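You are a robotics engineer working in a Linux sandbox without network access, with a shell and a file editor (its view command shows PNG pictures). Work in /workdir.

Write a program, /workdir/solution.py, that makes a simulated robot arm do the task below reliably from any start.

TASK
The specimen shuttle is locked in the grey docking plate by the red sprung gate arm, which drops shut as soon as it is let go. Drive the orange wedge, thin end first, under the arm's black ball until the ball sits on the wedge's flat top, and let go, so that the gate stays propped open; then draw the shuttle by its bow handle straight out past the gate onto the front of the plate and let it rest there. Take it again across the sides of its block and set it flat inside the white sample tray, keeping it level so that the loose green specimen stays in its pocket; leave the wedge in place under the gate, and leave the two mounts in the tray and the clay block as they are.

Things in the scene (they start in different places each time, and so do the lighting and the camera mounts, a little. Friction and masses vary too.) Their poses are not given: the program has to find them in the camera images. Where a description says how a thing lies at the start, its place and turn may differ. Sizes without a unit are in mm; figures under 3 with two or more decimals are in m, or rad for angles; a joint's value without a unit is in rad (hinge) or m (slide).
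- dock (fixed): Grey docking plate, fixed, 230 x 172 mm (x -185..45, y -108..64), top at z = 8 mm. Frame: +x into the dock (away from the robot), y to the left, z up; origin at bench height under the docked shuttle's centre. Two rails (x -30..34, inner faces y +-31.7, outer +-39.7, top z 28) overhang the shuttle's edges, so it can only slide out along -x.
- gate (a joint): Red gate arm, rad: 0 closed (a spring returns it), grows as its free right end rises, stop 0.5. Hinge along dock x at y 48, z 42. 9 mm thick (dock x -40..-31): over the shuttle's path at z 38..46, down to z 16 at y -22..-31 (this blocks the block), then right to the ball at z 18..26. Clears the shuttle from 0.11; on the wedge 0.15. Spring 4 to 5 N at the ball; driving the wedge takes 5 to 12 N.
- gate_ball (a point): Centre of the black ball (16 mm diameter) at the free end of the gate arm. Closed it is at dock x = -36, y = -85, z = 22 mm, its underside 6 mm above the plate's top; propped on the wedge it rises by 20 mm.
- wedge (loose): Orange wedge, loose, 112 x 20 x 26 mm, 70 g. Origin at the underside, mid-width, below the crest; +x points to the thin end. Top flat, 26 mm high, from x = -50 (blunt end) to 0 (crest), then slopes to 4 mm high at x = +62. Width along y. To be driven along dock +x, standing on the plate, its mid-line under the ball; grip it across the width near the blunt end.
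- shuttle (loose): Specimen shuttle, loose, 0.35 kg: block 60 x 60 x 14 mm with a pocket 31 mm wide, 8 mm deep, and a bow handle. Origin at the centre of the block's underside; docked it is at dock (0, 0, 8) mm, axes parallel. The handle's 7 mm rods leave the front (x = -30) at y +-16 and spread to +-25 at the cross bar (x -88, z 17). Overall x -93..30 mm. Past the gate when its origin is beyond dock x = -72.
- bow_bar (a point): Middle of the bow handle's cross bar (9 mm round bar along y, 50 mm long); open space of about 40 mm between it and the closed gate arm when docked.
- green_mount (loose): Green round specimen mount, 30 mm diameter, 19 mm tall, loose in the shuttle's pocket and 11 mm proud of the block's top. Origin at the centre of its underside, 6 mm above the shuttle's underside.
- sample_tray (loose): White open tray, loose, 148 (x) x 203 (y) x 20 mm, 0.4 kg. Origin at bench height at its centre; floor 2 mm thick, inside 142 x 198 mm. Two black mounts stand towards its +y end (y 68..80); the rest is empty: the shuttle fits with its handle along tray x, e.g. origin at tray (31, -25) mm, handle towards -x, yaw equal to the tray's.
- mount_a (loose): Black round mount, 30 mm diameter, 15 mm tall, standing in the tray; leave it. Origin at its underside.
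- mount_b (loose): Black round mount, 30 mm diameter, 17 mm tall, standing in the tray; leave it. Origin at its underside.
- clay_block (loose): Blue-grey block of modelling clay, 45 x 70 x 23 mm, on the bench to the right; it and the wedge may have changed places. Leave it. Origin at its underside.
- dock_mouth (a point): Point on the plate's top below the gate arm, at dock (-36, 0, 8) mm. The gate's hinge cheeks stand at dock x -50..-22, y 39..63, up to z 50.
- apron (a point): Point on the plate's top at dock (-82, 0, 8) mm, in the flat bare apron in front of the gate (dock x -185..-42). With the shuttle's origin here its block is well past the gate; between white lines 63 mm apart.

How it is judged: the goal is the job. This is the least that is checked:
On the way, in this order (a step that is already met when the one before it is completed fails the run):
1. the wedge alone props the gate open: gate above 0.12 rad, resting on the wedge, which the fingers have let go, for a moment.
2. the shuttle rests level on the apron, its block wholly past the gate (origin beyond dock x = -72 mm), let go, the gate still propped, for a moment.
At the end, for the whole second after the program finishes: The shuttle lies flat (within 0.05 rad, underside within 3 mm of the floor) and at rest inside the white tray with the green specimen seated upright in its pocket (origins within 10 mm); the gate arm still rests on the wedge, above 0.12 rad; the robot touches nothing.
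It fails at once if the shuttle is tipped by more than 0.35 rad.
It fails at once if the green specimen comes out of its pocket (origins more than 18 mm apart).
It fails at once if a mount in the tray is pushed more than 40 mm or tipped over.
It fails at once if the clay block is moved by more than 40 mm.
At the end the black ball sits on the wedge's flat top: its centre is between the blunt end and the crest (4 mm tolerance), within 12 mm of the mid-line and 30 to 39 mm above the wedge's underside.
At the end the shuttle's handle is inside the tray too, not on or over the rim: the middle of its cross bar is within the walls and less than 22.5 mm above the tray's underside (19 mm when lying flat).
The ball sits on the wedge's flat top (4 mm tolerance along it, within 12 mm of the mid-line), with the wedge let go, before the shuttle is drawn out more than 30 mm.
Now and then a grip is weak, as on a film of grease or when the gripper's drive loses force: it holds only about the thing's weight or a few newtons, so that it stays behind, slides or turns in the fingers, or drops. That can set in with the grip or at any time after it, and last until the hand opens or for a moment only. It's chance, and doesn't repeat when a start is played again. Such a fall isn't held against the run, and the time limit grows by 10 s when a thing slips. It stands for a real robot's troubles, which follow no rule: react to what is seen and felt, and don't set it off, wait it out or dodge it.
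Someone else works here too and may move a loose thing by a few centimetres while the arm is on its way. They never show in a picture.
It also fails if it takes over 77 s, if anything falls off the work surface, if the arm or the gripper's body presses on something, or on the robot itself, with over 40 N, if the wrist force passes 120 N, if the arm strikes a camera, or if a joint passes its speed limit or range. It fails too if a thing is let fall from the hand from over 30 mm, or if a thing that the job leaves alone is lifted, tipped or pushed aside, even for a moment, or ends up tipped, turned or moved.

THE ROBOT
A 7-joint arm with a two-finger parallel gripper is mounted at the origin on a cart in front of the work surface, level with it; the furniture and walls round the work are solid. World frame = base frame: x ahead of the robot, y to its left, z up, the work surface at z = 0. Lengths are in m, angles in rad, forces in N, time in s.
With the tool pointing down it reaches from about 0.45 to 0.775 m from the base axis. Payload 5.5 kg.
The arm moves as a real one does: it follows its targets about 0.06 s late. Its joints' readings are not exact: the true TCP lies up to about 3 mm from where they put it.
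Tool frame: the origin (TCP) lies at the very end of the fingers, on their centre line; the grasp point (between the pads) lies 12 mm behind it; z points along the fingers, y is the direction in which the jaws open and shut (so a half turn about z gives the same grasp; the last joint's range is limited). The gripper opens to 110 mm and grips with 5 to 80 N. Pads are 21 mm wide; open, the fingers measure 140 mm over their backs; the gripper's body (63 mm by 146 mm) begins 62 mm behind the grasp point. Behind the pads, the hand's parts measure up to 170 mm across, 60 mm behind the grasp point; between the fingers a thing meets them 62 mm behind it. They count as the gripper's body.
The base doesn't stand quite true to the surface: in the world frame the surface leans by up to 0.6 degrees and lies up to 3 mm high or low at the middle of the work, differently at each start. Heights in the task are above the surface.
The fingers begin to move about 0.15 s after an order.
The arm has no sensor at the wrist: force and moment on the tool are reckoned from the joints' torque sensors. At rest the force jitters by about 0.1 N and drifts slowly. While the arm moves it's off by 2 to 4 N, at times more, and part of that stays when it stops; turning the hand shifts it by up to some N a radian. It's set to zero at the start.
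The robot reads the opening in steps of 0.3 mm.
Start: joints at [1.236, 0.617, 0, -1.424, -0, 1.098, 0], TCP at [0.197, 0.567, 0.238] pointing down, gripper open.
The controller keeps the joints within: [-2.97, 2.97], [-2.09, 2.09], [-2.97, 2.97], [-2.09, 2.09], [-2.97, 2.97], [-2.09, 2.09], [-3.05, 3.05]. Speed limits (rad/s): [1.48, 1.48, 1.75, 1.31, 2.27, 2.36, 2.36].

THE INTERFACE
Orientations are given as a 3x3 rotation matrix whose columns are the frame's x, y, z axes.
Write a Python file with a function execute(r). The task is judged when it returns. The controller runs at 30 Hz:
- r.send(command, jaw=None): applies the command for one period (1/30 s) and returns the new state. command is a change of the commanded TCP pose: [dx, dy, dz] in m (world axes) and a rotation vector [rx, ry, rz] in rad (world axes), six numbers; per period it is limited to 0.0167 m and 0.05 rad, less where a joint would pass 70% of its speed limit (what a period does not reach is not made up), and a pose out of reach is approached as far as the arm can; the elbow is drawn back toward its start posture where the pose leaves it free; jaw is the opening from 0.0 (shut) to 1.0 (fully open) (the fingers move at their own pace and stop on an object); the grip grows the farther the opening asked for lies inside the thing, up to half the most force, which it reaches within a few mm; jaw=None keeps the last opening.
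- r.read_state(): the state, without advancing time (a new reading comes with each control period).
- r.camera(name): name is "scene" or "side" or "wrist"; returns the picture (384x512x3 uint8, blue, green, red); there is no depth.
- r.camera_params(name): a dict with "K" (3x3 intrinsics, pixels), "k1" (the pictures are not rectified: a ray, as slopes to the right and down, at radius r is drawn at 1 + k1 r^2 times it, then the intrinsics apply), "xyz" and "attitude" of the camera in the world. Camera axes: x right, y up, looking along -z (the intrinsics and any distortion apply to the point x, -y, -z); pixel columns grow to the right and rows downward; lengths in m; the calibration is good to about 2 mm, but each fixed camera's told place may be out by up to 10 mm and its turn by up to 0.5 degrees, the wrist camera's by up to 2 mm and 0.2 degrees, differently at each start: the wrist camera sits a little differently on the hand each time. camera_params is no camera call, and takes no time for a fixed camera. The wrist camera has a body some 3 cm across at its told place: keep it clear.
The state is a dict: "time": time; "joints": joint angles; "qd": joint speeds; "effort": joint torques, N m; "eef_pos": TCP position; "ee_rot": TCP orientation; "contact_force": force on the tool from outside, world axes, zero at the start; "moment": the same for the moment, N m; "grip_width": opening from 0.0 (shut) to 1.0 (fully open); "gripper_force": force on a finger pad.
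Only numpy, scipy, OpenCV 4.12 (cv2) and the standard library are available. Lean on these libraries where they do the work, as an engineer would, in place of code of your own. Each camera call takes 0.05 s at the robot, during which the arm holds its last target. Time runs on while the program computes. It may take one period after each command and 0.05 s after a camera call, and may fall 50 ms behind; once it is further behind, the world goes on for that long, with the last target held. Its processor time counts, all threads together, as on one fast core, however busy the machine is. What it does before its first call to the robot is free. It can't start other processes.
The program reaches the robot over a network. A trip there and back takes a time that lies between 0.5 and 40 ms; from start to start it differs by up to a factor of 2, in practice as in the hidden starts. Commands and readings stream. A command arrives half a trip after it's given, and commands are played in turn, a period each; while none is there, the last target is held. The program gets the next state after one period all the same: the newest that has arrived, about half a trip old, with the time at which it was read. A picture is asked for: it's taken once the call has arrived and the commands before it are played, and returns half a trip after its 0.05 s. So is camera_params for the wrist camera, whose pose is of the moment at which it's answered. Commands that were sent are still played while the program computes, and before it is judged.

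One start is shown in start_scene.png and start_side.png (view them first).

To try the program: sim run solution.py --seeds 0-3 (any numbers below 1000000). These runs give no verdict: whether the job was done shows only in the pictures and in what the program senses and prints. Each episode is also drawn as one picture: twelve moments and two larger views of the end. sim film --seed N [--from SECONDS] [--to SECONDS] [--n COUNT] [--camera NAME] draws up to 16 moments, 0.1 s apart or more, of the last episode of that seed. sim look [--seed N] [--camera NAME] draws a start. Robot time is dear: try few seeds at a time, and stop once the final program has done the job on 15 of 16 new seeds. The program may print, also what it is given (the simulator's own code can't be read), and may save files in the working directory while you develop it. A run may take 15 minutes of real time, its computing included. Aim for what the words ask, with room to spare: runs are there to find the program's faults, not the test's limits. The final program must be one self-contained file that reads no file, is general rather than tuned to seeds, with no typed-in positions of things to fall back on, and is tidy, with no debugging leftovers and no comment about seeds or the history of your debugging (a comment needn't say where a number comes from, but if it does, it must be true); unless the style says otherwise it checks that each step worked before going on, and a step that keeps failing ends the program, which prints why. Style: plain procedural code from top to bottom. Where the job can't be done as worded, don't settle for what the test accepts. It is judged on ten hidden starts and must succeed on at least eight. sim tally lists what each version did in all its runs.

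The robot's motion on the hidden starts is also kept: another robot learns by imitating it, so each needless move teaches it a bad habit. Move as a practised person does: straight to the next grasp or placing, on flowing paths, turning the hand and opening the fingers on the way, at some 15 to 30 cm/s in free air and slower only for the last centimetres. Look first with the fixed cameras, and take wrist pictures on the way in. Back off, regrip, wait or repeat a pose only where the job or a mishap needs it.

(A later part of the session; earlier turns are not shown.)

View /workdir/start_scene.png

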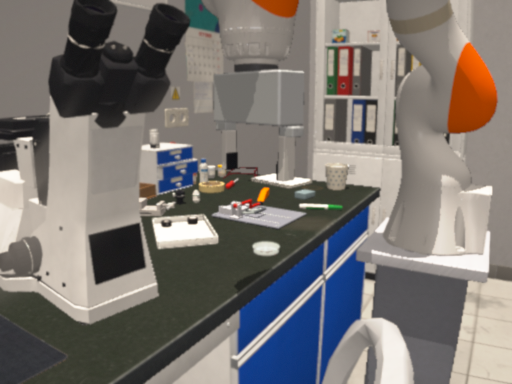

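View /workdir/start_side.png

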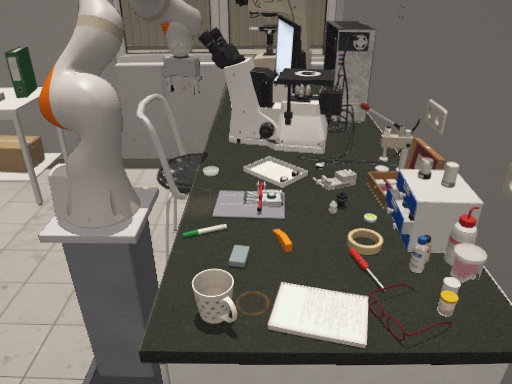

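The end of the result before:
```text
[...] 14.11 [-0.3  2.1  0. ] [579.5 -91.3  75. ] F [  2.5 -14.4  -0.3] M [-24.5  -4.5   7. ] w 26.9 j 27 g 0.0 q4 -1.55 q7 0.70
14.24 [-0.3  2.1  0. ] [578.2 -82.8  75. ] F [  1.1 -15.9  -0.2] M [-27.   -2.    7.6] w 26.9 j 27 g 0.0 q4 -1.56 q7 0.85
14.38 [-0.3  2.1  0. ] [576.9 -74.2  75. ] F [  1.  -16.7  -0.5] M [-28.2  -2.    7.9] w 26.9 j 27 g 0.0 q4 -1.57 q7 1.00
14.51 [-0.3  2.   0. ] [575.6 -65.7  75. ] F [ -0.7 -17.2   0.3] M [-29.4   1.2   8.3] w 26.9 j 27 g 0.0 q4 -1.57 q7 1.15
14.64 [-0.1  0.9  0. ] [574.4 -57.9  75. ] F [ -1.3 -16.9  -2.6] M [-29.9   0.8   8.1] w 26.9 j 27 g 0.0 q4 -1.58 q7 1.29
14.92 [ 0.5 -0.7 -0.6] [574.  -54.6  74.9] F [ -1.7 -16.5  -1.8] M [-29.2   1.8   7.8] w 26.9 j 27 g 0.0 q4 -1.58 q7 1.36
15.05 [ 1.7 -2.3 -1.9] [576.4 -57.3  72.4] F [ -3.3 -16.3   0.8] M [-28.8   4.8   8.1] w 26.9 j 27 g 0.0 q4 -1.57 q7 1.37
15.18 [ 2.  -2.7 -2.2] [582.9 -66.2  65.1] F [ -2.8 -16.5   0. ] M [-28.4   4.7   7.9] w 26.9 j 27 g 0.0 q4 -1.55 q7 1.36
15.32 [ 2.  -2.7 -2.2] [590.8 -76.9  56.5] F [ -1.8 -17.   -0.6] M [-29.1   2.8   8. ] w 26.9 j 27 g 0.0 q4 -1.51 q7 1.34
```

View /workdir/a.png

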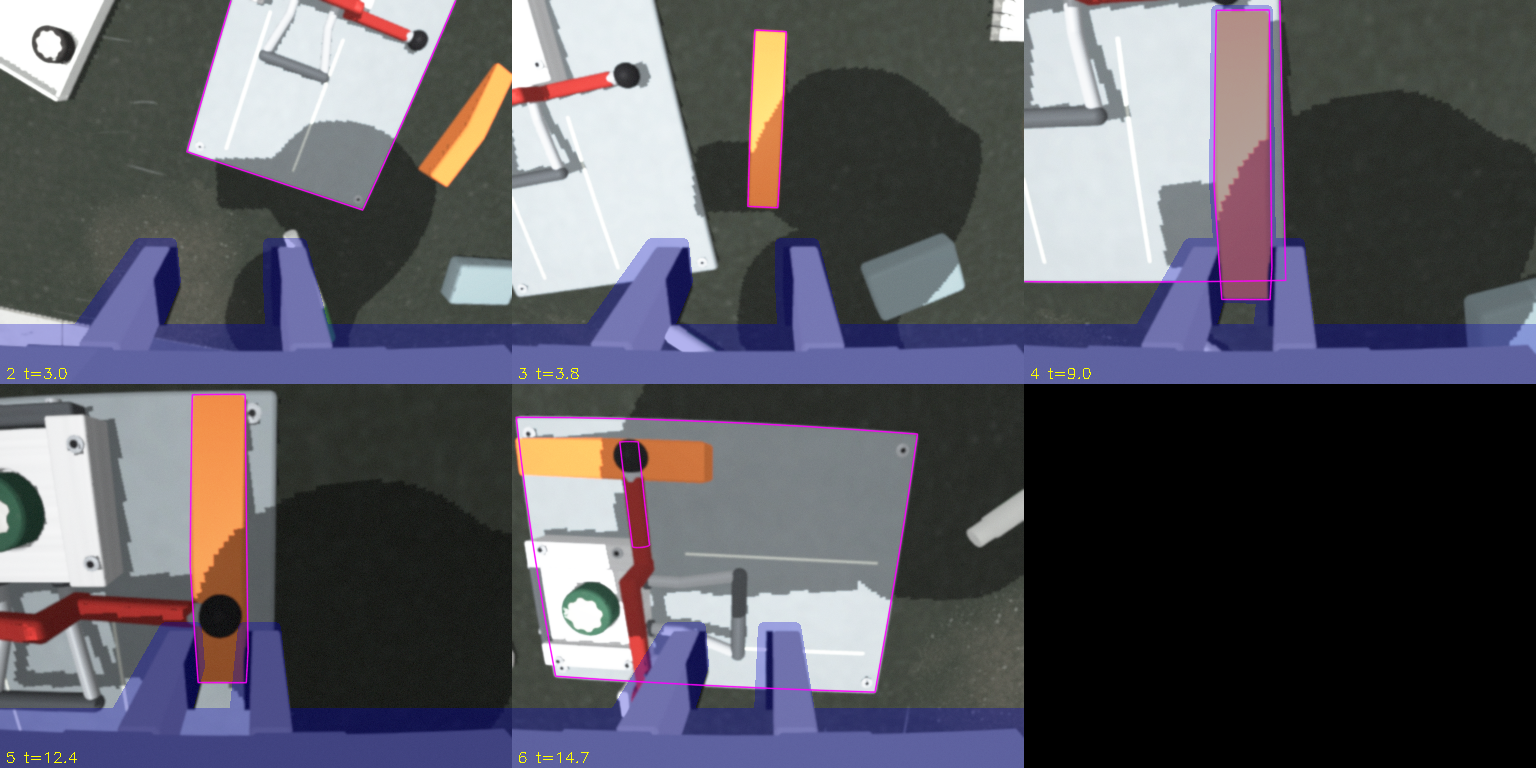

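```bash
cd /workdir; python3 - <<'E'
s=open('part_a.py').read()
s=s.replace('''    is_green = (hue > 55) & (hue < 90) & (saturation > 80) & (green > 35)
''','''    is_green = ((hue > 55) & (hue < 90) & (saturation > 80) & (green > 35)).astype(np.uint8)
    for contour in cv2.findContours(is_green, cv2.RETR_EXTERNAL, cv2.CHAIN_APPROX_SIMPLE)[0]:
        cv2.fillConvexPoly(is_green, cv2.convexHull(contour), 1)  # the specimen's top is pale
    thin_dark = cv2.morphologyEx(np.log(grey + 10), cv2.MORPH_BLACKHAT, np.ones((27, 27)))
''')
s=s.replace('"dark": np.clip((130 - grey) / 80, 0, 1)','"dark": np.clip(thin_dark / 0.5, 0, 1)')
s=s.replace('''    Returns the pose and the share of the visible outline that lies on an edge.''','''    Returns the pose and the share of visible outline that lies on an edge, for the worst part.''')
s=s.replace('''    return pose, np.sum(np.abs(fit.fun[:-7]) < 1.5) / len(points)
''','''    seen[seen] = np.abs(fit.fun[:-7]) < 1.5
    on_edge = np.split(seen, np.cumsum([len(part[0]) for part in found])[:-1])
    return pose, min(part.sum() / max(len(part), 8) for part in on_edge)
''')
open('part_a.py','w').write(s)
E
cat > part_b.py <<'E'


def find_wedge(view, guess, turn):
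    """The wedge in a wrist picture; it may have been moved, turned, or taken end for end."""
    parts = [(WEDGE, "orange")]
    scores, poses = search(view, parts, guess, 0.09, guess[3] + np.arange(-turn, turn, 0.1), 2.5 * MM)
    near = poses[scores.argmax()]
    wedge, support = refine(view, parts, near, LYING)
    if support < 0.9:
        turned, turned_support = refine(view, parts, offset(near, x=12 * MM, yaw=np.pi), LYING)
        if turned_support > support + 0.1:
            wedge, support = turned, turned_support
    if support < 0.6:
        raise Mishap("the wedge is not seen standing upright")
    return wedge


def find_dock(view, guess):
    dock, support = refine(view, [(PLATE, "light")], guess, NEARLY_KNOWN)
    if support < 0.5:
        raise Mishap("the dock is not seen")
    return dock


def find_tray(view, guess):
    parts = [(TRAY, "light")]
    scores, poses = search(view, parts, guess, 0.07, guess[3] + np.linspace(-0.4, 0.4, 11), 3 * MM)
    tray, support = refine(view, parts, poses[scores.argmax()], LYING)
    if support < 0.4:
        raise Mishap("the tray is not seen")
    return tray


def find_shuttle(view, guess, spread=LYING):
    """The shuttle in a wrist picture: the specimen gives its place, the cross bar its turn."""
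    parts = [(SPECIMEN, "green"), (BAR, "dark")]
    _, poses = search(view, parts[:1], guess, 0.12, [guess[3]], 2 * MM)
    scores, poses = search(view, parts, poses[0], 6 * MM, guess[3] + np.linspace(-0.7, 0.7, 29), 1.5 * MM)
    shuttle, support = refine(view, parts, poses[scores.argmax()], spread, (8, 5, 3))
    if support < 0.4:
        raise Mishap("the shuttle is not seen")
    return shuttle


# ---------------------------------------------------------------- moving

STROKE = 110 * MM
RAMP = 11  # periods taken to speed up or slow down
TURN_RATE = 1.3
FLIP = np.diag([-1.0, 1.0, -1.0])  # the tool's axes in the hand's frame
UP = np.array([0, 0, 1.0, 0, 0, 0])


def hand_pose(state):
    return np.r_[state["eef_pos"], Rotation.from_matrix(state["ee_rot"] @ FLIP).as_euler("ZYX")]


def make_arm(r):
    """The arm's record: the poses sent so far, the steps still to send and the forces felt.

    `held` is the width of what the fingers hold; `ride` is the upward force above which the
    hand gives way while it slides a thing over the plate.
    """
    state, lens = r.read_state(), r.camera_params("wrist")
    hand = hand_pose(state)
    to_hand = rotation(hand).as_matrix().T
    lens = dict(lens, xyz=to_hand @ (lens["xyz"] - hand[:3]), attitude=to_hand @ lens["attitude"])
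    return SimpleNamespace(r=r, state=state, lens=lens, sent=[hand] * 3, steps=np.zeros((0, 6)),
                           forces=[state["contact_force"]], opening=STROKE, held=None, ride=np.inf)


def width(arm):
    return arm.state["grip_width"] * STROKE


def upward_force(arm):
    return np.median(arm.forces[-5:], axis=0)[2]


def path_end(arm):
    return arm.sent[-1] + arm.steps.sum(0)


def tick(arm):
    """Send the next step of the path, or hold still if there is none."""
    last = arm.sent[-1]
    pose = last + arm.steps[:1].sum(0)
    if arm.forces[-1][2] > arm.ride:
        pose += 0.08 * MM * UP
    turn = (rotation(pose) * rotation(last).inv()).as_rotvec()
    arm.state = arm.r.send(np.r_[pose[:3] - last[:3], turn], jaw=arm.opening / STROKE)
    arm.steps = arm.steps[1:]
    arm.sent.append(pose)
    arm.forces.append(arm.state["contact_force"])


def play(arm, leave=0):
    """Follow the path until `leave` periods of it remain, watching for a drop or a collision."""
    while len(arm.steps) > leave:
        tick(arm)
        if np.linalg.norm(arm.forces[-1] - np.median(arm.forces[-30:], axis=0)) > 30:
            arm.steps = np.tile((arm.sent[-6] - arm.sent[-1]) / 2, (2, 1))
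            raise Mishap("the hand ran into something")
        if arm.held and abs(width(arm) - arm.held) > 2 * MM:
            arm.steps = arm.steps[:1] * np.linspace(0.8, 0.2, 4)[:, None]
            raise Mishap("the fingers lost their hold")


def move(arm, goal, speed=0.25, leave=0, pivot=0.0):
    """Add a straight leg to the path and follow it; it blends with what is left of the last leg.

    The point of the hand that goes straight lies `pivot` ahead of the TCP.
    """
    start, end = offset(path_end(arm), pivot), offset(goal, pivot)
    swing = np.arctan2(end[1], end[0]) - np.arctan2(start[1], start[0])
    turn = max(np.linalg.norm((end - start)[3:]), abs(end[3] - start[3] - swing))
    duration = max(np.linalg.norm((end - start)[:3]) / speed, turn / TURN_RATE)
    pace = np.convolve(np.ones(int(duration / PERIOD) + 1), np.hanning(RAMP + 2)[1:-1])
    shares = np.r_[0, np.cumsum(pace) / pace.sum()]
    steps = np.diff([offset(start + share * (end - start), -pivot) for share in shares], axis=0)
    steps[:len(arm.steps)] += arm.steps
    arm.steps = steps
    play(arm, leave)


def feel_down(arm, lowest, speed):
    """Creep down until something is touched and rest just clear of it; False if nothing is."""
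    free = upward_force(arm)
    while arm.forces[-1][2] < free + 6:
        if arm.sent[-1][2] < lowest:
            return False
        if not len(arm.steps):
            arm.steps = np.zeros((1, 6))
        arm.steps[0, 2] = min(arm.steps[0, 2], -speed * PERIOD)
        play(arm, len(arm.steps) - 1)
        free += 0.1 * (upward_force(arm) - free)
    arm.steps = np.array([(arm.state["eef_pos"][2] + 0.5 * MM - arm.sent[-1][2]) * UP])
    tick(arm)
    return True


def set_down(arm, goal):
    """Lower the load to the goal, the last millimetres by feel."""
    move(arm, offset(goal, z=3 * MM), 0.1, leave=3)
    if not feel_down(arm, goal[2] - 7 * MM, 6 * MM):
        raise Mishap("nothing was felt under the load")


def reach_down(arm, grasp, wary):
    """Lower the open fingers round a thing; if wary of how it lies, the last part by feel."""
    if wary:
        move(arm, offset(grasp, z=22 * MM), 0.1, leave=3)
        feel_down(arm, grasp[2], 12 * MM)
        return
    shift = np.linalg.norm((grasp - path_end(arm))[:2])
    move(arm, offset(grasp, z=40 * MM), 0.15, leave=RAMP - 1 if shift < 15 * MM else 6)
    move(arm, grasp, 0.11, leave=2)


def grip(arm, expected):
    """Close the fingers on a thing of the expected width; should it slip out they stay apart."""
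    arm.opening = expected - 4 * MM
    widths = []
    while len(widths) < 8 or (np.ptp(widths[-3:]) > 0.4 * MM and len(widths) < 40):
        tick(arm)
        widths.append(width(arm))
    if abs(width(arm) - expected) > 2 * MM:
        raise Mishap(f"the fingers closed to {width(arm) / MM:.0f} mm, not {expected / MM:.0f} mm")
    arm.held = width(arm)


def release(arm, opening):
    arm.held, arm.ride, arm.opening = None, np.inf, opening
    for _ in range(45):
        tick(arm)
        if width(arm) > opening - 8 * MM and not len(arm.steps):
            return
    raise Failure("the fingers do not open")


def look(arm):
    """A wrist picture with the hand left out, and the hand's pose as it was taken."""
    picture = arm.r.camera("wrist")
    shortfall = hand_pose(arm.r.read_state()) - arm.sent[-1]
    shortfall[3] = wrap(shortfall[3])
    if np.linalg.norm(shortfall[:3]) > 5 * MM or np.linalg.norm(shortfall[3:]) > 0.04:
        arm.sent[-6:] = [pose + shortfall for pose in arm.sent[-6:]]  # a limit held the arm back
    hand = arm.sent[-3]  # the arm follows two periods behind
    view = make_view(picture, dict(arm.lens, xyz=placed(hand, arm.lens["xyz"]),
                                   attitude=rotation(hand).as_matrix() @ arm.lens["attitude"]))
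    hide(view, placed(hand, box((-32, 32), (-85, 85), (88, 92))))
    for side in (-1, 1):
        inner = side * width(arm) / MM / 2
        hide(view, placed(hand, box((-10, 10), (inner, inner + side * 15), (1, 72))))
    return view, hand


def lean_to_reach(pose):
    """How far the wrist must lean outward for the TCP to get this close to the base."""
    return max(0.0, 0.425 - np.hypot(*pose[:2])) / 0.25


def at_height(pose, z):
    return np.r_[pose[:2], z, pose[3:]]


def carried(pose, start, end):
    """Where a pose goes that is fixed to something moving level from start to end."""
    return np.r_[offset(end, *relative(start, pose))[:4], pose[4:]]


# ---------------------------------------------------------------- the job

BALL_X, BALL_Y = -36 * MM, -85 * MM  # in the dock's frame
PLATE_TOP = 8 * MM
WEDGE_GRIP = -42 * MM  # along the wedge, where the fingers take it
BALL_ENTRY = 78 * MM  # along the wedge, the ball's place before the drive
BALL_SEAT = -17 * MM  # and after it
BAR_X = -88 * MM  # in the shuttle's frame
DRAWN = -88 * MM  # the shuttle's place on the apron
CARRY = 33 * MM  # a load's underside above the bench: over the clay, the mounts and the tray's rim
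HOVER = 75 * MM  # the TCP above the bench: over the raised gate


def wedge_in_lane(dock, ball_at):
    """The wedge's pose on the plate with the ball at the given place along its mid-line."""
    return offset(dock, BALL_X - ball_at, BALL_Y, PLATE_TOP)


def ball_on(wedge, dock):
    """The ball's place along and across the wedge, and the wedge's turn off the lane."""
    along, across, _, turn = relative(wedge, offset(dock, BALL_X, BALL_Y))
    return along, across, turn


def is_in_lane(wedge, dock):
    along, across, turn = ball_on(wedge, dock)
    return along < 0.1 and abs(across) < 8 * MM and abs(turn) < 0.2


def is_propping(wedge, dock):
    along, across, _ = ball_on(wedge, dock)
    return -42 * MM < along < -6 * MM and abs(across) < 6 * MM


def wedge_grasp(wedge, dock):
    """The hand's pose near the blunt end, its turn kept within the last joint's range."""
    lean = lean_to_reach(offset(wedge_in_lane(dock, BALL_ENTRY), WEDGE_GRIP))
    hand = offset(wedge, WEDGE_GRIP - 0.025 * lean, z=9 * MM)
    bearing = np.arctan2(hand[1], hand[0])
    hand[3:] = bearing + np.clip(wrap(hand[3] - bearing), -2.98, 2.98), lean, 0
    return hand


def bar_grasp(shuttle, dock):
    """The hand's pose with one finger inside the bow and the camera on the wedge's side."""
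    lean = lean_to_reach(offset(dock, DRAWN + BAR_X))
    return np.r_[offset(shuttle, BAR_X - 0.5 * MM - 0.01 * lean, 0, 7 * MM, -np.pi / 2)[:4], 0, -lean]


def block_grasp(shuttle):
    """The hand's pose across the block's sides, near the shuttle's centre of mass."""
    return np.r_[offset(shuttle, -10 * MM, z=4 * MM)[:4], 0, 0]


def berth(tray, yaw):
    """The shuttle's pose in the middle of the tray's free floor, square to it and nearest to yaw."""
    quarters = round((yaw - tray[3]) / (np.pi / 2))
    return offset(offset(tray, 0, -24 * MM, 2 * MM, quarters * np.pi / 2), 31.5 * MM)


def swing_in(arm, job):
    """Head for the wedge by way of the dock, and measure the dock in passing."""
    start, grasp = path_end(arm), wedge_grasp(job.wedge, job.dock)
    arm.opening = 42 * MM
    move(arm, np.r_[0.49, job.dock[1], 0.17, (start + 0.68 * (grasp - start))[3:]], 0.28, leave=6)
    view, _ = look(arm)
    scores, poses = search(view, [(PLATE, "light")], job.dock, 0.06,
                           job.dock[3] + np.linspace(-0.06, 0.06, 3), 4 * MM)
    job.dock = find_dock(view, poses[scores.argmax()])


def wedge_in_hand(view, expected):
    """The held wedge's pose, which must still be as it was gripped."""
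    wedge, support = refine(view, [(WEDGE, "orange")], expected, SLIPPING)
    if support < 0.6 or np.abs(placed(wedge, WEDGE) - placed(expected, WEDGE)).max() > 7 * MM:
        raise Mishap("the wedge has slipped in the fingers")
    return np.r_[wedge[:2], expected[2], wedge[3], 0, 0]


def carry_wedge(arm, job):
    """Lift the gripped wedge, bring it to the lane and stand it on the plate before the ball."""
    grasp = path_end(arm)
    move(arm, offset(grasp, z=job.dock[2] + CARRY - min(job.wedge[2], job.dock[2])), 0.15, leave=4)
    view, hand = look(arm)
    job.wedge = wedge_in_hand(view, carried(job.wedge, grasp, hand))
    job.load = "wedge", hand
    entry = at_height(wedge_in_lane(job.dock, BALL_ENTRY), job.dock[2] + CARRY)
    move(arm, carried(hand, job.wedge, entry), 0.2, leave=4, pivot=48 * MM)
    view, now = look(arm)
    job.wedge = wedge_in_hand(view, carried(job.wedge, hand, now))
    job.load = "wedge", now
    hide(view, placed(job.wedge, WEDGE))
    job.dock = find_dock(view, job.dock)
    set_down(arm, carried(now, job.wedge, wedge_in_lane(job.dock, BALL_ENTRY)))
    job.wedge = carried(job.wedge, now, path_end(arm))
    job.load = "wedge", path_end(arm)


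def drive_wedge(arm, job):
    """Push the gripped wedge under the ball and let go; if it stays behind, take it again."""
    for _ in range(TRIES):
        hand = path_end(arm)
        seated = at_height(wedge_in_lane(job.dock, BALL_SEAT), job.wedge[2])
        overreach = max(0.0, relative(job.wedge, hand)[0] - WEDGE_GRIP - 2 * MM)
        arm.ride = np.median(arm.forces[-30:], axis=0)[2] + 8
        move(arm, carried(hand, job.wedge, offset(seated, -overreach)), 0.08)
        release(arm, 36 * MM)
        job.load = None
        job.wedge = find_wedge(look(arm)[0], offset(seated, -0.02), 0.15)
        if is_propping(job.wedge, job.dock):
            return
        if not is_in_lane(job.wedge, job.dock):
            break
        print("The wedge stayed behind; taking it again.")
        move(arm, at_height(wedge_grasp(job.wedge, job.dock), path_end(arm)[2]), 0.12, leave=2)
        take(arm, job, "wedge", 20 * MM)
    raise Mishap("the ball is not on the wedge's flat")


def take(arm, job, name, size):
    """Grip the named thing, and note the hand's pose so that a dropped thing can be found."""
    grip(arm, size)
    job.load = name, path_end(arm)


def look_at_handle(arm, job):
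    arm.opening = 27 * MM
    move(arm, at_height(bar_grasp(job.shuttle, job.dock), HOVER), leave=4)
    view, _ = look(arm)
    job.dock = find_dock(view, job.dock)
    job.shuttle = find_shuttle(view, job.shuttle)
    return view


def look_at_block(arm, job, spread):
    arm.opening = 84 * MM
    move(arm, at_height(block_grasp(job.shuttle), HOVER), leave=4)
    view, _ = look(arm)
    job.shuttle = find_shuttle(view, job.shuttle, spread)
    return view


def prop_gate(arm, job, again):
    arm.opening = 42 * MM
    for _ in range(TRIES):
        hover = at_height(wedge_grasp(job.wedge, job.dock), 0.1)
        move(arm, hover, 0.28, leave=4)
        job.wedge = find_wedge(look(arm)[0], job.wedge, np.pi / 2 if again else 0.6)
        grasp = wedge_grasp(job.wedge, job.dock)
        if np.linalg.norm((grasp - hover)[:2]) < 0.06 and abs(grasp[3] - hover[3]) < 1:
            break
    reach_down(arm, grasp, wary=False)
    job.wedge[3] = grasp[3]
    take(arm, job, "wedge", 20 * MM)
    if not is_in_lane(job.wedge, job.dock):
        carry_wedge(arm, job)
    drive_wedge(arm, job)
    move(arm, at_height(offset(path_end(arm), -5 * MM), HOVER), 0.18, leave=8)
    view = look_at_handle(arm, job)
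    job.wedge, support = refine(view, [(WEDGE, "orange")], job.wedge, LYING)
    if support < 0.5 or not is_propping(job.wedge, job.dock):
        raise Mishap("the wedge did not stay under the ball")


def draw_shuttle(arm, job, again):
    if again:
        look_at_handle(arm, job)
    reach_down(arm, bar_grasp(job.shuttle, job.dock), wary=False)
    take(arm, job, "shuttle", 9 * MM)
    arm.ride = upward_force(arm) + 8
    apron = at_height(offset(job.dock, DRAWN), job.shuttle[2])
    move(arm, bar_grasp(apron, job.dock), 0.1)
    release(arm, 27 * MM)
    job.shuttle, job.load = apron, None
    move(arm, at_height(path_end(arm), 0.055), 0.18, leave=8)
    job.dock = find_dock(look_at_block(arm, job, LYING), job.dock)
    if relative(job.dock, job.shuttle)[0] > -76 * MM:
        raise Mishap("the shuttle is not past the gate")


def shelve_shuttle(arm, job, again):
    if again:
        look_at_block(arm, job, SLIPPING)
    reach_down(arm, block_grasp(job.shuttle), wary=again)
    take(arm, job, "shuttle", 60 * MM)
    grasp, shuttle = path_end(arm), job.shuttle
    lifted = at_height(shuttle, max(job.dock[2] + CARRY, shuttle[2] + 20 * MM))
    move(arm, carried(grasp, shuttle, lifted), 0.1, leave=6)
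    if relative(job.dock, shuttle)[1] < 0.08:
        past_hinge = at_height(offset(job.dock, DRAWN - 4 * MM, 0.11), lifted[2])
        move(arm, carried(grasp, shuttle, past_hinge), 0.2, leave=RAMP - 1)
    move(arm, carried(grasp, shuttle, at_height(berth(job.tray, shuttle[3]), lifted[2])), 0.2, leave=4)

    view, hand = look(arm)
    expected = carried(shuttle, grasp, hand)
    held, support = refine(view, [(SPECIMEN, "green")], expected, NEARLY_KNOWN)
    hide(view, placed(held, BLOCK))
    job.tray = find_tray(view, job.tray)
    held[2:] = expected[2:]
    set_down(arm, carried(hand, held, berth(job.tray, held[3])))
    release(arm, 78 * MM)
    job.shuttle, job.load = berth(job.tray, held[3]), None

    move(arm, at_height(path_end(arm), HOVER), 0.18)
    view, _ = look(arm)
    job.tray = find_tray(view, job.tray)
    job.shuttle = find_shuttle(view, job.shuttle)
    corners = placed(job.shuttle, np.vstack([BLOCK, BAR]))
    inside = np.abs(rotation(job.tray).inv().apply(corners - job.tray[:3])[:, :2]) < [71 * MM, 99 * MM]
    if not inside.all() or abs(job.shuttle[2] - job.tray[2] - 2 * MM) > 8 * MM:
        raise Mishap("the shuttle does not lie inside the tray")


def back_off(arm, job):
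    """After a mishap: stop, put down what is still held, let go and rise clear."""
    held, arm.held, arm.ride = arm.held, None, np.inf
    while len(arm.steps):
        tick(arm)
    if held and width(arm) > held - 2 * MM:
        feel_down(arm, job.dock[2] + 3 * MM, 12 * MM)
    if job.load:
        name, hand = job.load
        below = carried(getattr(job, name), hand, path_end(arm))
        setattr(job, name, np.r_[below[:2], job.dock[2] + 4 * MM, below[3], 0, 0])
        job.load = None
    release(arm, max(arm.opening, min(arm.opening + 22 * MM, width(arm) + 20 * MM)))
    move(arm, at_height(path_end(arm), max(path_end(arm)[2], HOVER)), 0.15, leave=5)


def attempt(step, arm, job):
    for count in range(TRIES):
        try:
            return step(arm, job, again=count > 0)
        except Mishap as mishap:
            print(f"{step.__name__}: {mishap}.")
            back_off(arm, job)
    raise Failure(f"{step.__name__} failed {TRIES} times")


def execute(r):
    cv2.setNumThreads(1)
    side, scene = (make_view(r.camera(name), r.camera_params(name)) for name in ("side", "scene"))
    try:
        wedge = survey_wedge([side, scene])
        dock = survey_dock(side)
        tray = survey_tray(side, dock)
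        job = SimpleNamespace(dock=dock, wedge=wedge, tray=tray, shuttle=None, load=None)
        arm = make_arm(r)
        swing_in(arm, job)
        job.shuttle = offset(job.dock, z=PLATE_TOP)
        attempt(prop_gate, arm, job)
        attempt(draw_shuttle, arm, job)
        attempt(shelve_shuttle, arm, job)
        print("Done: the gate is propped and the shuttle lies in the tray.")
    except (Failure, Mishap) as reason:
        print(f"Stopped: {reason}.")
E
python3 - <<'E'
s=open('/workdir/part_a.py').read()
s=s.replace('''LYING = np.array([0.03, 0.03, 0.003, 0.2, 0.003, 0.003])
''','''# How far a guessed pose may be out, for refine().
LYING = np.array([0.03, 0.03, 0.005, 0.2, 0.003, 0.003])
FAR_AWAY = np.array([0.03, 0.03, 1e-5, 0.2, 1e-5, 1e-5])
NEARLY_KNOWN = np.array([0.006, 0.006, 0.003, 0.03, 0.003, 0.003])
SLIPPING = np.array([0.03, 0.03, 0.008, 0.2, 0.08, 0.003])
''').replace(''',
                           LYING * [1, 1, 0.01, 1, 0.01, 0.01], (5, 3))''',", FAR_AWAY, (5, 3))")
open('/workdir/part_a.py','w').write(s)
E
cat part_a.py part_b.py > solution.py; ./go.sh 0; python3 show.py 0 11 40 4
```

View /workdir/a.png

```text
seed 0: ran (22.67 s, 0.47 s of it while the program computed)
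  peaks (forces smoothed over 0.04 s; joint_speed as a share of its limit): {'wrist_N': 20.96, 'joint_speed': 0.5}
    Done: the gate is propped and the shuttle lies in the tray.
seed 0 drawn, picture: /workdir/pics/film_33_0.png
1 run
0 0.07 ['light'] 8 [662.598 -53.331   0.     -0.115   0.     -0.   ] d [-2.402 -3.331  0.    -0.045  0.    -0.   ] 1.0
0 0.07 ['light'] 8 [611.129 214.86    0.      2.791   0.     -0.   ] d [-0.333 -2.994 -0.    -0.036  0.    -0.   ] 1.0
2 2.98 ['light'] 8 [662.029 -60.543  -0.303  -0.106   0.001  -0.   ] d [-0.568  0.788 -0.303  0.009  0.001 -0.   ] 1.0
3 3.86 ['orange'] 12 [ 559.106 -214.407    1.484    5.961   -0.      -0.   ] d [-0.404  1.201  1.484 -0.008 -0.    -0.   ] 1.0
4 5.71 ['orange'] 12 [ 558.557 -216.018   27.752   -0.327   -0.053   -0.   ] d [-0.549 -1.611  0.157 -0.005 -0.053  0.   ] 0.97
5 6.42 ['orange'] 12 [ 541.761 -142.275   33.001   -0.131   -0.03     0.   ] d [-0.016  0.052  0.103 -0.    -0.03   0.   ] 0.96
5 6.42 ['light'] 8 [661.805 -64.028  -0.347  -0.111   0.001   0.   ] d [-0.224 -3.485 -0.045 -0.005 -0.     0.   ] 1.0
6 9.07 ['orange'] 12 [ 633.483 -146.274    9.239   -0.105    0.       0.002] d [ 2.344  0.416 -1.027 -0.044 -0.001  0.001] 0.96
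7 11.07 ['light'] 8 [664.449 -59.521  -0.898  -0.105   0.002   0.001] d [ 2.644  4.507 -0.551  0.006  0.001  0.001] 0.81
7 11.07 ['green', 'dark'] 48 [664.468 -59.479   8.122  -0.11    0.001   0.   ] d [ 0.439 -0.436  0.425 -0.004  0.001  0.   ] 0.92
7 11.07 ['orange'] 12 [ 635.832 -142.841   10.545   -0.104   -0.       0.002] d [ 2.349  3.434  1.306  0.001 -0.001  0.   ] 0.97
8 15.65 ['green', 'dark'] 48 [574.435 -54.272   9.5    -0.053   0.002   0.001] d [ 3.005  0.065  1.378  0.052  0.    -0.001] 0.5
8 15.65 ['light'] 8 [661.258 -63.148  -0.97   -0.116   0.004   0.002] d [-3.191 -3.627 -0.072 -0.011  0.002  0.001] 0.86
9 19.09 ['green'] 48 [644.947 216.354  29.934  -0.34    0.002   0.001] d [-0.558 -1.362 -2.096 -0.001  0.     0.   ] 0.93
9 19.09 ['light'] 8 [613.147 201.54    2.554   2.794  -0.003  -0.   ] d [-0.982  1.68   2.554  0.003 -0.003 -0.   ] 1.0
10 21.24 ['light'] 8 [612.87  202.628   2.111   2.796  -0.003  -0.   ] d [-0.277  1.088 -0.443  0.001 -0.    -0.   ] 0.85
10 21.24 ['green', 'dark'] 48 [652.478 212.089   8.251  -0.391  -0.002   0.   ] d [ 3.045 -0.802  3.697  0.006  0.     0.   ] 0.67
11.00 [-0.1  0.9  0. ] [574.6 -55.1  75. ] F [ -0.9 -15.6  -2.9] M [-27.8   0.3   7.5] w 26.9 j 27 g 0.0 q4 -1.58 q7 1.27
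11.31 [ 0.1  0.1 -1. ] [574.1 -51.5  74.8] F [ -3.9 -17.1  -1.9] M [-30.    5.5   8.3] w 26.9 j 27 g 0.0 q4 -1.58 q7 1.35
11.44 [ 0.4  0.2 -3.4] [574.8 -50.8  70.1] F [ -3.2 -17.   -0.9] M [-29.1   4.6   8.1] w 26.9 j 27 g 0.0 q4 -1.58 q7 1.36
11.57 [ 0.1  0.1 -3.7] [576.  -50.1  57.1] F [ -1.1 -15.7  -1. ] M [-27.1   1.5   7.2] w 26.9 j 27 g 0.0 q4 -1.58 q7 1.37
11.71 [ 0.   0.  -3.6] [576.5 -49.8  42.2] F [ -0.3 -16.6  -0.8] M [-28.5   0.    7.4] w 26.9 j 27 g 0.0 q4 -1.57 q7 1.38
11.84 [ 0.   0.  -2.7] [576.5 -49.8  27.8] F [ -1.3 -17.4  -2.1] M [-29.8   1.3   7.9] w 26.9 j 27 g 0.0 q4 -1.57 q7 1.38
11.97 [ 0.   0.  -0.5] [576.4 -49.8  17.5] F [ -0.8 -16.6  -2.8] M [-28.5   0.6   7.5] w 26.9 j 27 g 0.0 q4 -1.57 q7 1.39
12.11 [0. 0. 0.] [576.4 -49.8  15.1] F [ -1.  -17.   -1.8] M [-29.2   1.1   7.7] w 26.9 j 5 g 0.0 q4 -1.56 q7 1.40
12.24 [0. 0. 0.] [576.6 -49.8  15.1] F [  0.1 -16.9  -0.8] M [-29.2   0.4   7.7] w 10.2 j 5 g 0.0 q4 -1.56 q7 1.41
12.38 [-0.  0.  0.] [576.5 -49.8  15.1] F [ -1.1 -16.7  -2. ] M [-28.9   1.3   7.8] w 7.9 j 5 g 40.0 q4 -1.56 q7 1.42
12.51 [-1.4  0.1  0. ] [576.  -49.7  15.1] F [  1.  -16.7  -2.5] M [-28.7  -1.8   7.5] w 7.9 j 5 g 40.0 q4 -1.57 q7 1.42
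12.64 [-3.1  0.3  0. ] [570.4 -49.2  15.1] F [  0.5 -16.1  -2.6] M [-27.7  -0.7   7.3] w 7.9 j 5 g 40.0 q4 -1.59 q7 1.43
12.78 [-3.2  0.3  0. ] [558.5 -48.   15.1] F [  1.  -14.5  -2. ] M [-24.9  -2.5   6.4] w 7.9 j 5 g 40.0 q4 -1.63 q7 1.43
12.91 [-3.2  0.3  0. ] [545.5 -46.7  15.1] F [ -0.7 -17.5  -1. ] M [-29.8   1.    8.1] w 7.9 j 5 g 40.0 q4 -1.67 q7 1.43
13.04 [-3.2  0.3  0. ] [532.6 -45.4  15.1] F [  0.6 -17.6  -0.9] M [-30.1  -1.4   7.9] w 7.9 j 5 g 40.0 q4 -1.71 q7 1.44
13.18 [-3.2  0.3  0. ] [519.6 -44.2  15.2] F [ -1.  -16.1  -0. ] M [-27.5   1.3   7.5] w 7.9 j 5 g 40.0 q4 -1.75 q7 1.44
13.31 [-3.1  0.3  0. ] [506.7 -42.9  15.2] F [ -2.  -18.4  -0.8] M [-31.7   2.6   8.8] w 7.9 j 5 g 40.0 q4 -1.79 q7 1.44
13.44 [-1.4  0.1  0. ] [494.9 -41.7  15.2] F [ -4.5 -14.7   0. ] M [-25.6   5.8   7.5] w 7.9 j 5 g 40.0 q4 -1.83 q7 1.45
13.57 [-0.  0.  0.] [489.5 -41.2  15.2] F [ -2.8 -15.9   0.2] M [-27.2   3.5   7.6] w 7.9 j 5 g 40.0 q4 -1.85 q7 1.45
13.71 [0. 0. 0.] [489.1 -41.1  15.2] F [ -1.7 -16.6   0.1] M [-28.5   2.2   7.9] w 7.9 j 27 g 40.0 q4 -1.85 q7 1.45
13.84 [0. 0. 0.] [488.9 -41.1  15.1] F [ -3.  -16.4  -0.8] M [-28.    4.7   7.8] w 22.8 j 27 g 0.0 q4 -1.85 q7 1.46
13.97 [0.  0.  1.5] [488.9 -41.1  15.4] F [ -3.7 -16.1  -1. ] M [-27.6   6.    7.8] w 26.6 j 27 g 0.0 q4 -1.85 q7 1.46
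14.11 [0.  0.  4.9] [488.7 -41.1  22.1] F [ -3.3 -15.7  -2.7] M [-27.2   5.3   7.7] w 26.9 j 27 g 0.0 q4 -1.85 q7 1.47
14.24 [ 0.3 -0.   3.4] [488.9 -41.1  40.2] F [ -3.3 -16.8   0.3] M [-28.8   5.5   8. ] w 26.9 j 84 g 0.0 q4 -1.86 q7 1.48
14.38 [ 1.6 -0.2  0.7] [490.6 -41.2  53.5] F [ -2.4 -16.9   0.7] M [-28.8   3.2   7.7] w 38.6 j 84 g 0.0 q4 -1.85 q7 1.46
14.51 [ 2.1 -0.2  0.5] [496.6 -41.8  57. ] F [ -1.6 -16.9   0.2] M [-29.1   2.6   8. ] w 78.7 j 84 g 0.0 q4 -1.83 q7 1.37
14.64 [ 2.1 -0.2  0.5] [504.9 -42.8  59.1] F [  0.7 -16.7  -2.6] M [-28.4  -2.5   7.9] w 83.7 j 84 g 0.0 q4 -1.81 q7 1.25
14.78 [ 2.1 -0.2  0.5] [513.3 -43.6  61.2] F [  2.5 -14.2  -1. ] M [-24.1  -4.8   6.9] w 84.0 j 84 g 0.0 q4 -1.78 q7 1.12
14.91 [ 2.1 -0.2  0.5] [521.8 -44.5  63.4] F [  3.1 -15.7  -1.8] M [-26.4  -6.3   7.6] w 84.0 j 84 g 0.0 q4 -1.76 q7 0.98
15.04 [ 2.1 -0.2  0.5] [530.2 -45.4  65.6] F [  2.7 -14.   -0.3] M [-23.9  -4.8   6.6] w 84.0 j 84 g 0.0 q4 -1.73 q7 0.85
15.18 [ 2.1 -0.2  0.5] [538.6 -46.3  67.7] F [  4.1 -13.   -0.4] M [-22.2  -7.2   6.3] w 84.0 j 84 g 0.0 q4 -1.70 q7 0.70
15.31 [ 2.1 -0.2  0.5] [547.1 -47.2  69.9] F [  6.2 -12.5  -1.3] M [-21.  -11.4   6.4] w 84.0 j 84 g 0.0 q4 -1.67 q7 0.56
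15.44 [ 2.  -0.2  0.5] [555.5 -48.1  72.1] F [ 5.1 -9.8 -1.8] M [-15.9  -8.9   4.7] w 84.0 j 84 g 0.0 q4 -1.65 q7 0.41
15.57 [ 0.9 -0.1  0.2] [563.2 -48.9  74. ] F [  7.7 -10.2  -1.1] M [-16.4 -12.9   5.4] w 84.0 j 84 g 0.0 q4 -1.62 q7 0.28
15.88 [-0.1 -0.2 -1.1] [566.7 -49.3  74.7] F [ 7.4 -6.  -0.4] M [ -9.7 -12.3   4.2] w 84.0 j 84 g 0.0 q4 -1.61 q7 0.21
16.01 [-0.4 -0.6 -3.6] [566.5 -50.4  69.7] F [ 6.4 -5.3  1.7] M [ -9.4 -10.6   3.7] w 84.0 j 84 g 0.0 q4 -1.61 q7 0.19
16.14 [-0.1 -0.2 -3.8] [565.1 -52.7  55.9] F [ 5.2 -7.5 -0.7] M [-12.2  -9.    3.5] w 84.0 j 84 g 0.0 q4 -1.61 q7 0.16
16.27 [ 0.   0.  -3.6] [564.5 -53.8  40.5] F [ 6.3 -6.8  0.2] M [-11.3 -10.7   3.9] w 84.0 j 84 g 0.0 q4 -1.61 q7 0.14
16.41 [ 0.   0.  -2.7] [564.5 -53.8  26.2] F [ 6.2 -6.9 -2.1] M [-10.7 -11.    3.9] w 84.0 j 84 g 0.0 q4 -1.61 q7 0.14
16.54 [ 0.   0.  -0.5] [564.3 -53.7  15.9] F [ 7.8 -6.2 -2.5] M [-10.1 -13.8   4.6] w 84.0 j 84 g 0.0 q4 -1.60 q7 0.13
16.68 [0. 0. 0.] [564.3 -53.7  13.4] F [ 6.6 -5.9 -1.6] M [ -9.4 -11.6   3.9] w 84.0 j 56 g 0.0 q4 -1.60 q7 0.12
16.81 [0. 0. 0.] [564.4 -53.7  13.5] F [ 6.4 -2.3 -2. ] M [  4.7 -10.9   3.4] w 64.1 j 56 g 4.5 q4 -1.60 q7 0.12
16.94 [0. 0. 0.] [564.4 -53.7  13.5] F [ 6.6 -5.8 -1.7] M [ -9.1 -11.6   4.2] w 59.4 j 56 g 39.7 q4 -1.60 q7 0.11
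17.07 [0.  0.  0.8] [564.3 -53.7  13.6] F [ 6.8 -5.7 -6.4] M [ -9.2 -11.6   4. ] w 59.4 j 56 g 39.7 q4 -1.60 q7 0.10
17.21 [0.  0.  2.7] [564.1 -53.7  17.3] F [ 5.9 -5.9 -8.3] M [ -9.1 -10.2   3.6] w 59.4 j 56 g 39.7 q4 -1.61 q7 0.09
17.34 [0.  0.1 1.9] [564.2 -53.7  27.5] F [ 6.2 -8.4 -6.7] M [-13.1 -10.7   4.2] w 59.4 j 56 g 39.7 q4 -1.61 q7 0.09
17.48 [0.2 2.7 0.2] [564.5 -52.8  34.8] F [  5.  -12.3  -6.1] M [-18.5  -8.7   3.9] w 59.4 j 56 g 39.7 q4 -1.61 q7 0.08
17.61 [0.5 6.2 0. ] [565.3 -41.6  35.9] F [ 4.3 -9.9 -8.5] M [-13.4  -8.    3.3] w 59.4 j 56 g 39.7 q4 -1.61 q7 0.10
17.74 [0.5 6.6 0. ] [567.  -17.3  35.9] F [ 3.3 -6.2 -5.3] M [-10.2  -5.8   2.5] w 59.4 j 56 g 39.7 q4 -1.61 q7 0.15
17.88 [0.5 6.6 0. ] [568.9   9.1  35.9] F [ 6.1 -7.2 -7.8] M [-11.2 -10.6   3.9] w 59.4 j 56 g 39.7 q4 -1.60 q7 0.20
18.01 [1.  6.5 0. ] [571.   35.3  35.9] F [ 7.3 -7.6 -5.2] M [-13.1 -13.    5. ] w 59.4 j 56 g 39.7 q4 -1.59 q7 0.25
18.14 [2.1 6.2 0. ] [575.1  61.1  35.9] F [ 5.8 -7.4 -6.3] M [-12.  -11.2   4.5] w 59.4 j 56 g 39.7 q4 -1.57 q7 0.30
18.27 [2.4 6.1 0. ] [583.4  86.   35.9] F [ 7.4 -8.7 -6.5] M [-14.2 -13.    5. ] w 59.4 j 56 g 39.7 q4 -1.53 q7 0.36
18.41 [2.4 6.1 0. ] [593.  110.5  35.9] F [ 6.1 -9.2 -5.6] M [-15.3 -10.6   4.6] w 59.4 j 56 g 39.7 q4 -1.48 q7 0.42
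18.54 [2.4 6.1 0. ] [602.6 135.1  35.8] F [ 6.7 -7.8 -4.4] M [-13.4 -11.5   4.7] w 59.4 j 56 g 39.7 q4 -1.43 q7 0.48
18.68 [2.4 6.1 0. ] [612.1 159.7  35.8] F [ 6.3 -7.8 -6. ] M [-12.9 -10.7   4.5] w 59.4 j 56 g 39.7 q4 -1.37 q7 0.54
18.81 [2.4 6.1 0. ] [621.7 184.3  35.8] F [ 6.8 -8.7 -6.1] M [-14.8 -11.5   5.1] w 59.4 j 56 g 39.7 q4 -1.31 q7 0.59
18.94 [1.8 4.5 0. ] [631.1 208.6  35.8] F [ 7.4 -9.2 -6.8] M [-15.9 -12.6   5.7] w 59.4 j 56 g 39.7 q4 -1.25 q7 0.65
19.16 [ 0.3  0.8 -0.1] [638.3 227.7  35.7] F [  6.2 -11.3  -5.5] M [-17.4 -11.3   5.3] w 59.4 j 56 g 39.7 q4 -1.19 q7 0.69
19.29 [ 0.2 -0.8 -1.6] [639.5 229.5  34.8] F [ 6.4 -7.5 -5.2] M [-13.  -11.3   4.9] w 59.4 j 56 g 39.7 q4 -1.18 q7 0.70
19.43 [ 0.3 -1.3 -2.7] [640.3 226.5  28.5] F [ 6.2 -8.9 -5.5] M [-15.1 -10.8   5. ] w 59.4 j 56 g 39.7 q4 -1.18 q7 0.69
19.56 [ 0.2 -0.8 -1.6] [641.2 221.5  18.4] F [ 8.6 -8.  -5.5] M [-13.4 -14.4   5.4] w 59.4 j 56 g 39.7 q4 -1.18 q7 0.69
19.69 [ 0.  -0.1 -0.2] [641.7 218.4  12.1] F [ 6.6 -8.9 -4.4] M [-15.4 -10.6   4.9] w 59.4 j 56 g 39.7 q4 -1.18 q7 0.68
19.82 [ 0.   0.  -0.2] [641.9 218.1  10.9] F [ 6.4 -8.7 -4. ] M [-15.1 -10.6   4.9] w 59.4 j 56 g 39.7 q4 -1.18 q7 0.68
19.96 [ 0.   0.  -0.2] [641.9 218.1  10.2] F [ 6.2 -8.4 -3.8] M [-14.7 -10.1   4.8] w 59.4 j 56 g 39.7 q4 -1.18 q7 0.68
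20.09 [ 0.   0.  -0.2] [641.9 218.1   9.4] F [ 6.6 -7.5 -3.8] M [-13.2 -10.8   4.7] w 59.4 j 56 g 39.7 q4 -1.18 q7 0.68
20.23 [0. 0. 0.] [642.  218.1   9.1] F [ 4.  -8.4  5.2] M [-17.   -5.3   4.3] w 59.4 j 78 g 39.7 q4 -1.18 q7 0.68
20.36 [0. 0. 0.] [641.9 218.1   9.4] F [ 6.3 -8.2 -4.2] M [-14.4 -10.5   4.8] w 59.4 j 78 g 39.7 q4 -1.18 q7 0.68
20.49 [0.  0.  0.1] [642.1 218.1   9.6] F [ 7.1 -8.3  0.5] M [-14.4 -11.9   5. ] w 76.1 j 78 g 0.0 q4 -1.18 q7 0.68
20.62 [0.  0.  2.5] [642.  218.1  10.5] F [ 7.4 -8.3 -1.6] M [-14.  -12.7   5.3] w 77.9 j 78 g 0.0 q4 -1.18 q7 0.68
20.76 [0.  0.  5.6] [641.8 218.1  20.7] F [ 5.2 -9.1 -0.9] M [-16.   -8.7   4.7] w 77.9 j 78 g 0.0 q4 -1.18 q7 0.68
20.89 [0.  0.  5.6] [642.  218.1  42.6] F [ 5.  -9.7 -2.1] M [-15.4  -8.9   4.6] w 78.1 j 78 g 0.0 q4 -1.19 q7 0.68
21.02 [0.  0.  2.5] [642.2 218.2  64.3] F [ 6.1 -8.7  1.3] M [-14.6 -10.6   4.8] w 78.1 j 78 g 0.0 q4 -1.19 q7 0.68
21.16 [0.  0.  0.1] [642.3 218.2  74.4] F [ 5.9 -9.7  1. ] M [-16.2 -10.2   5. ] w 78.1 j 78 g 0.0 q4 -1.19 q7 0.68
```

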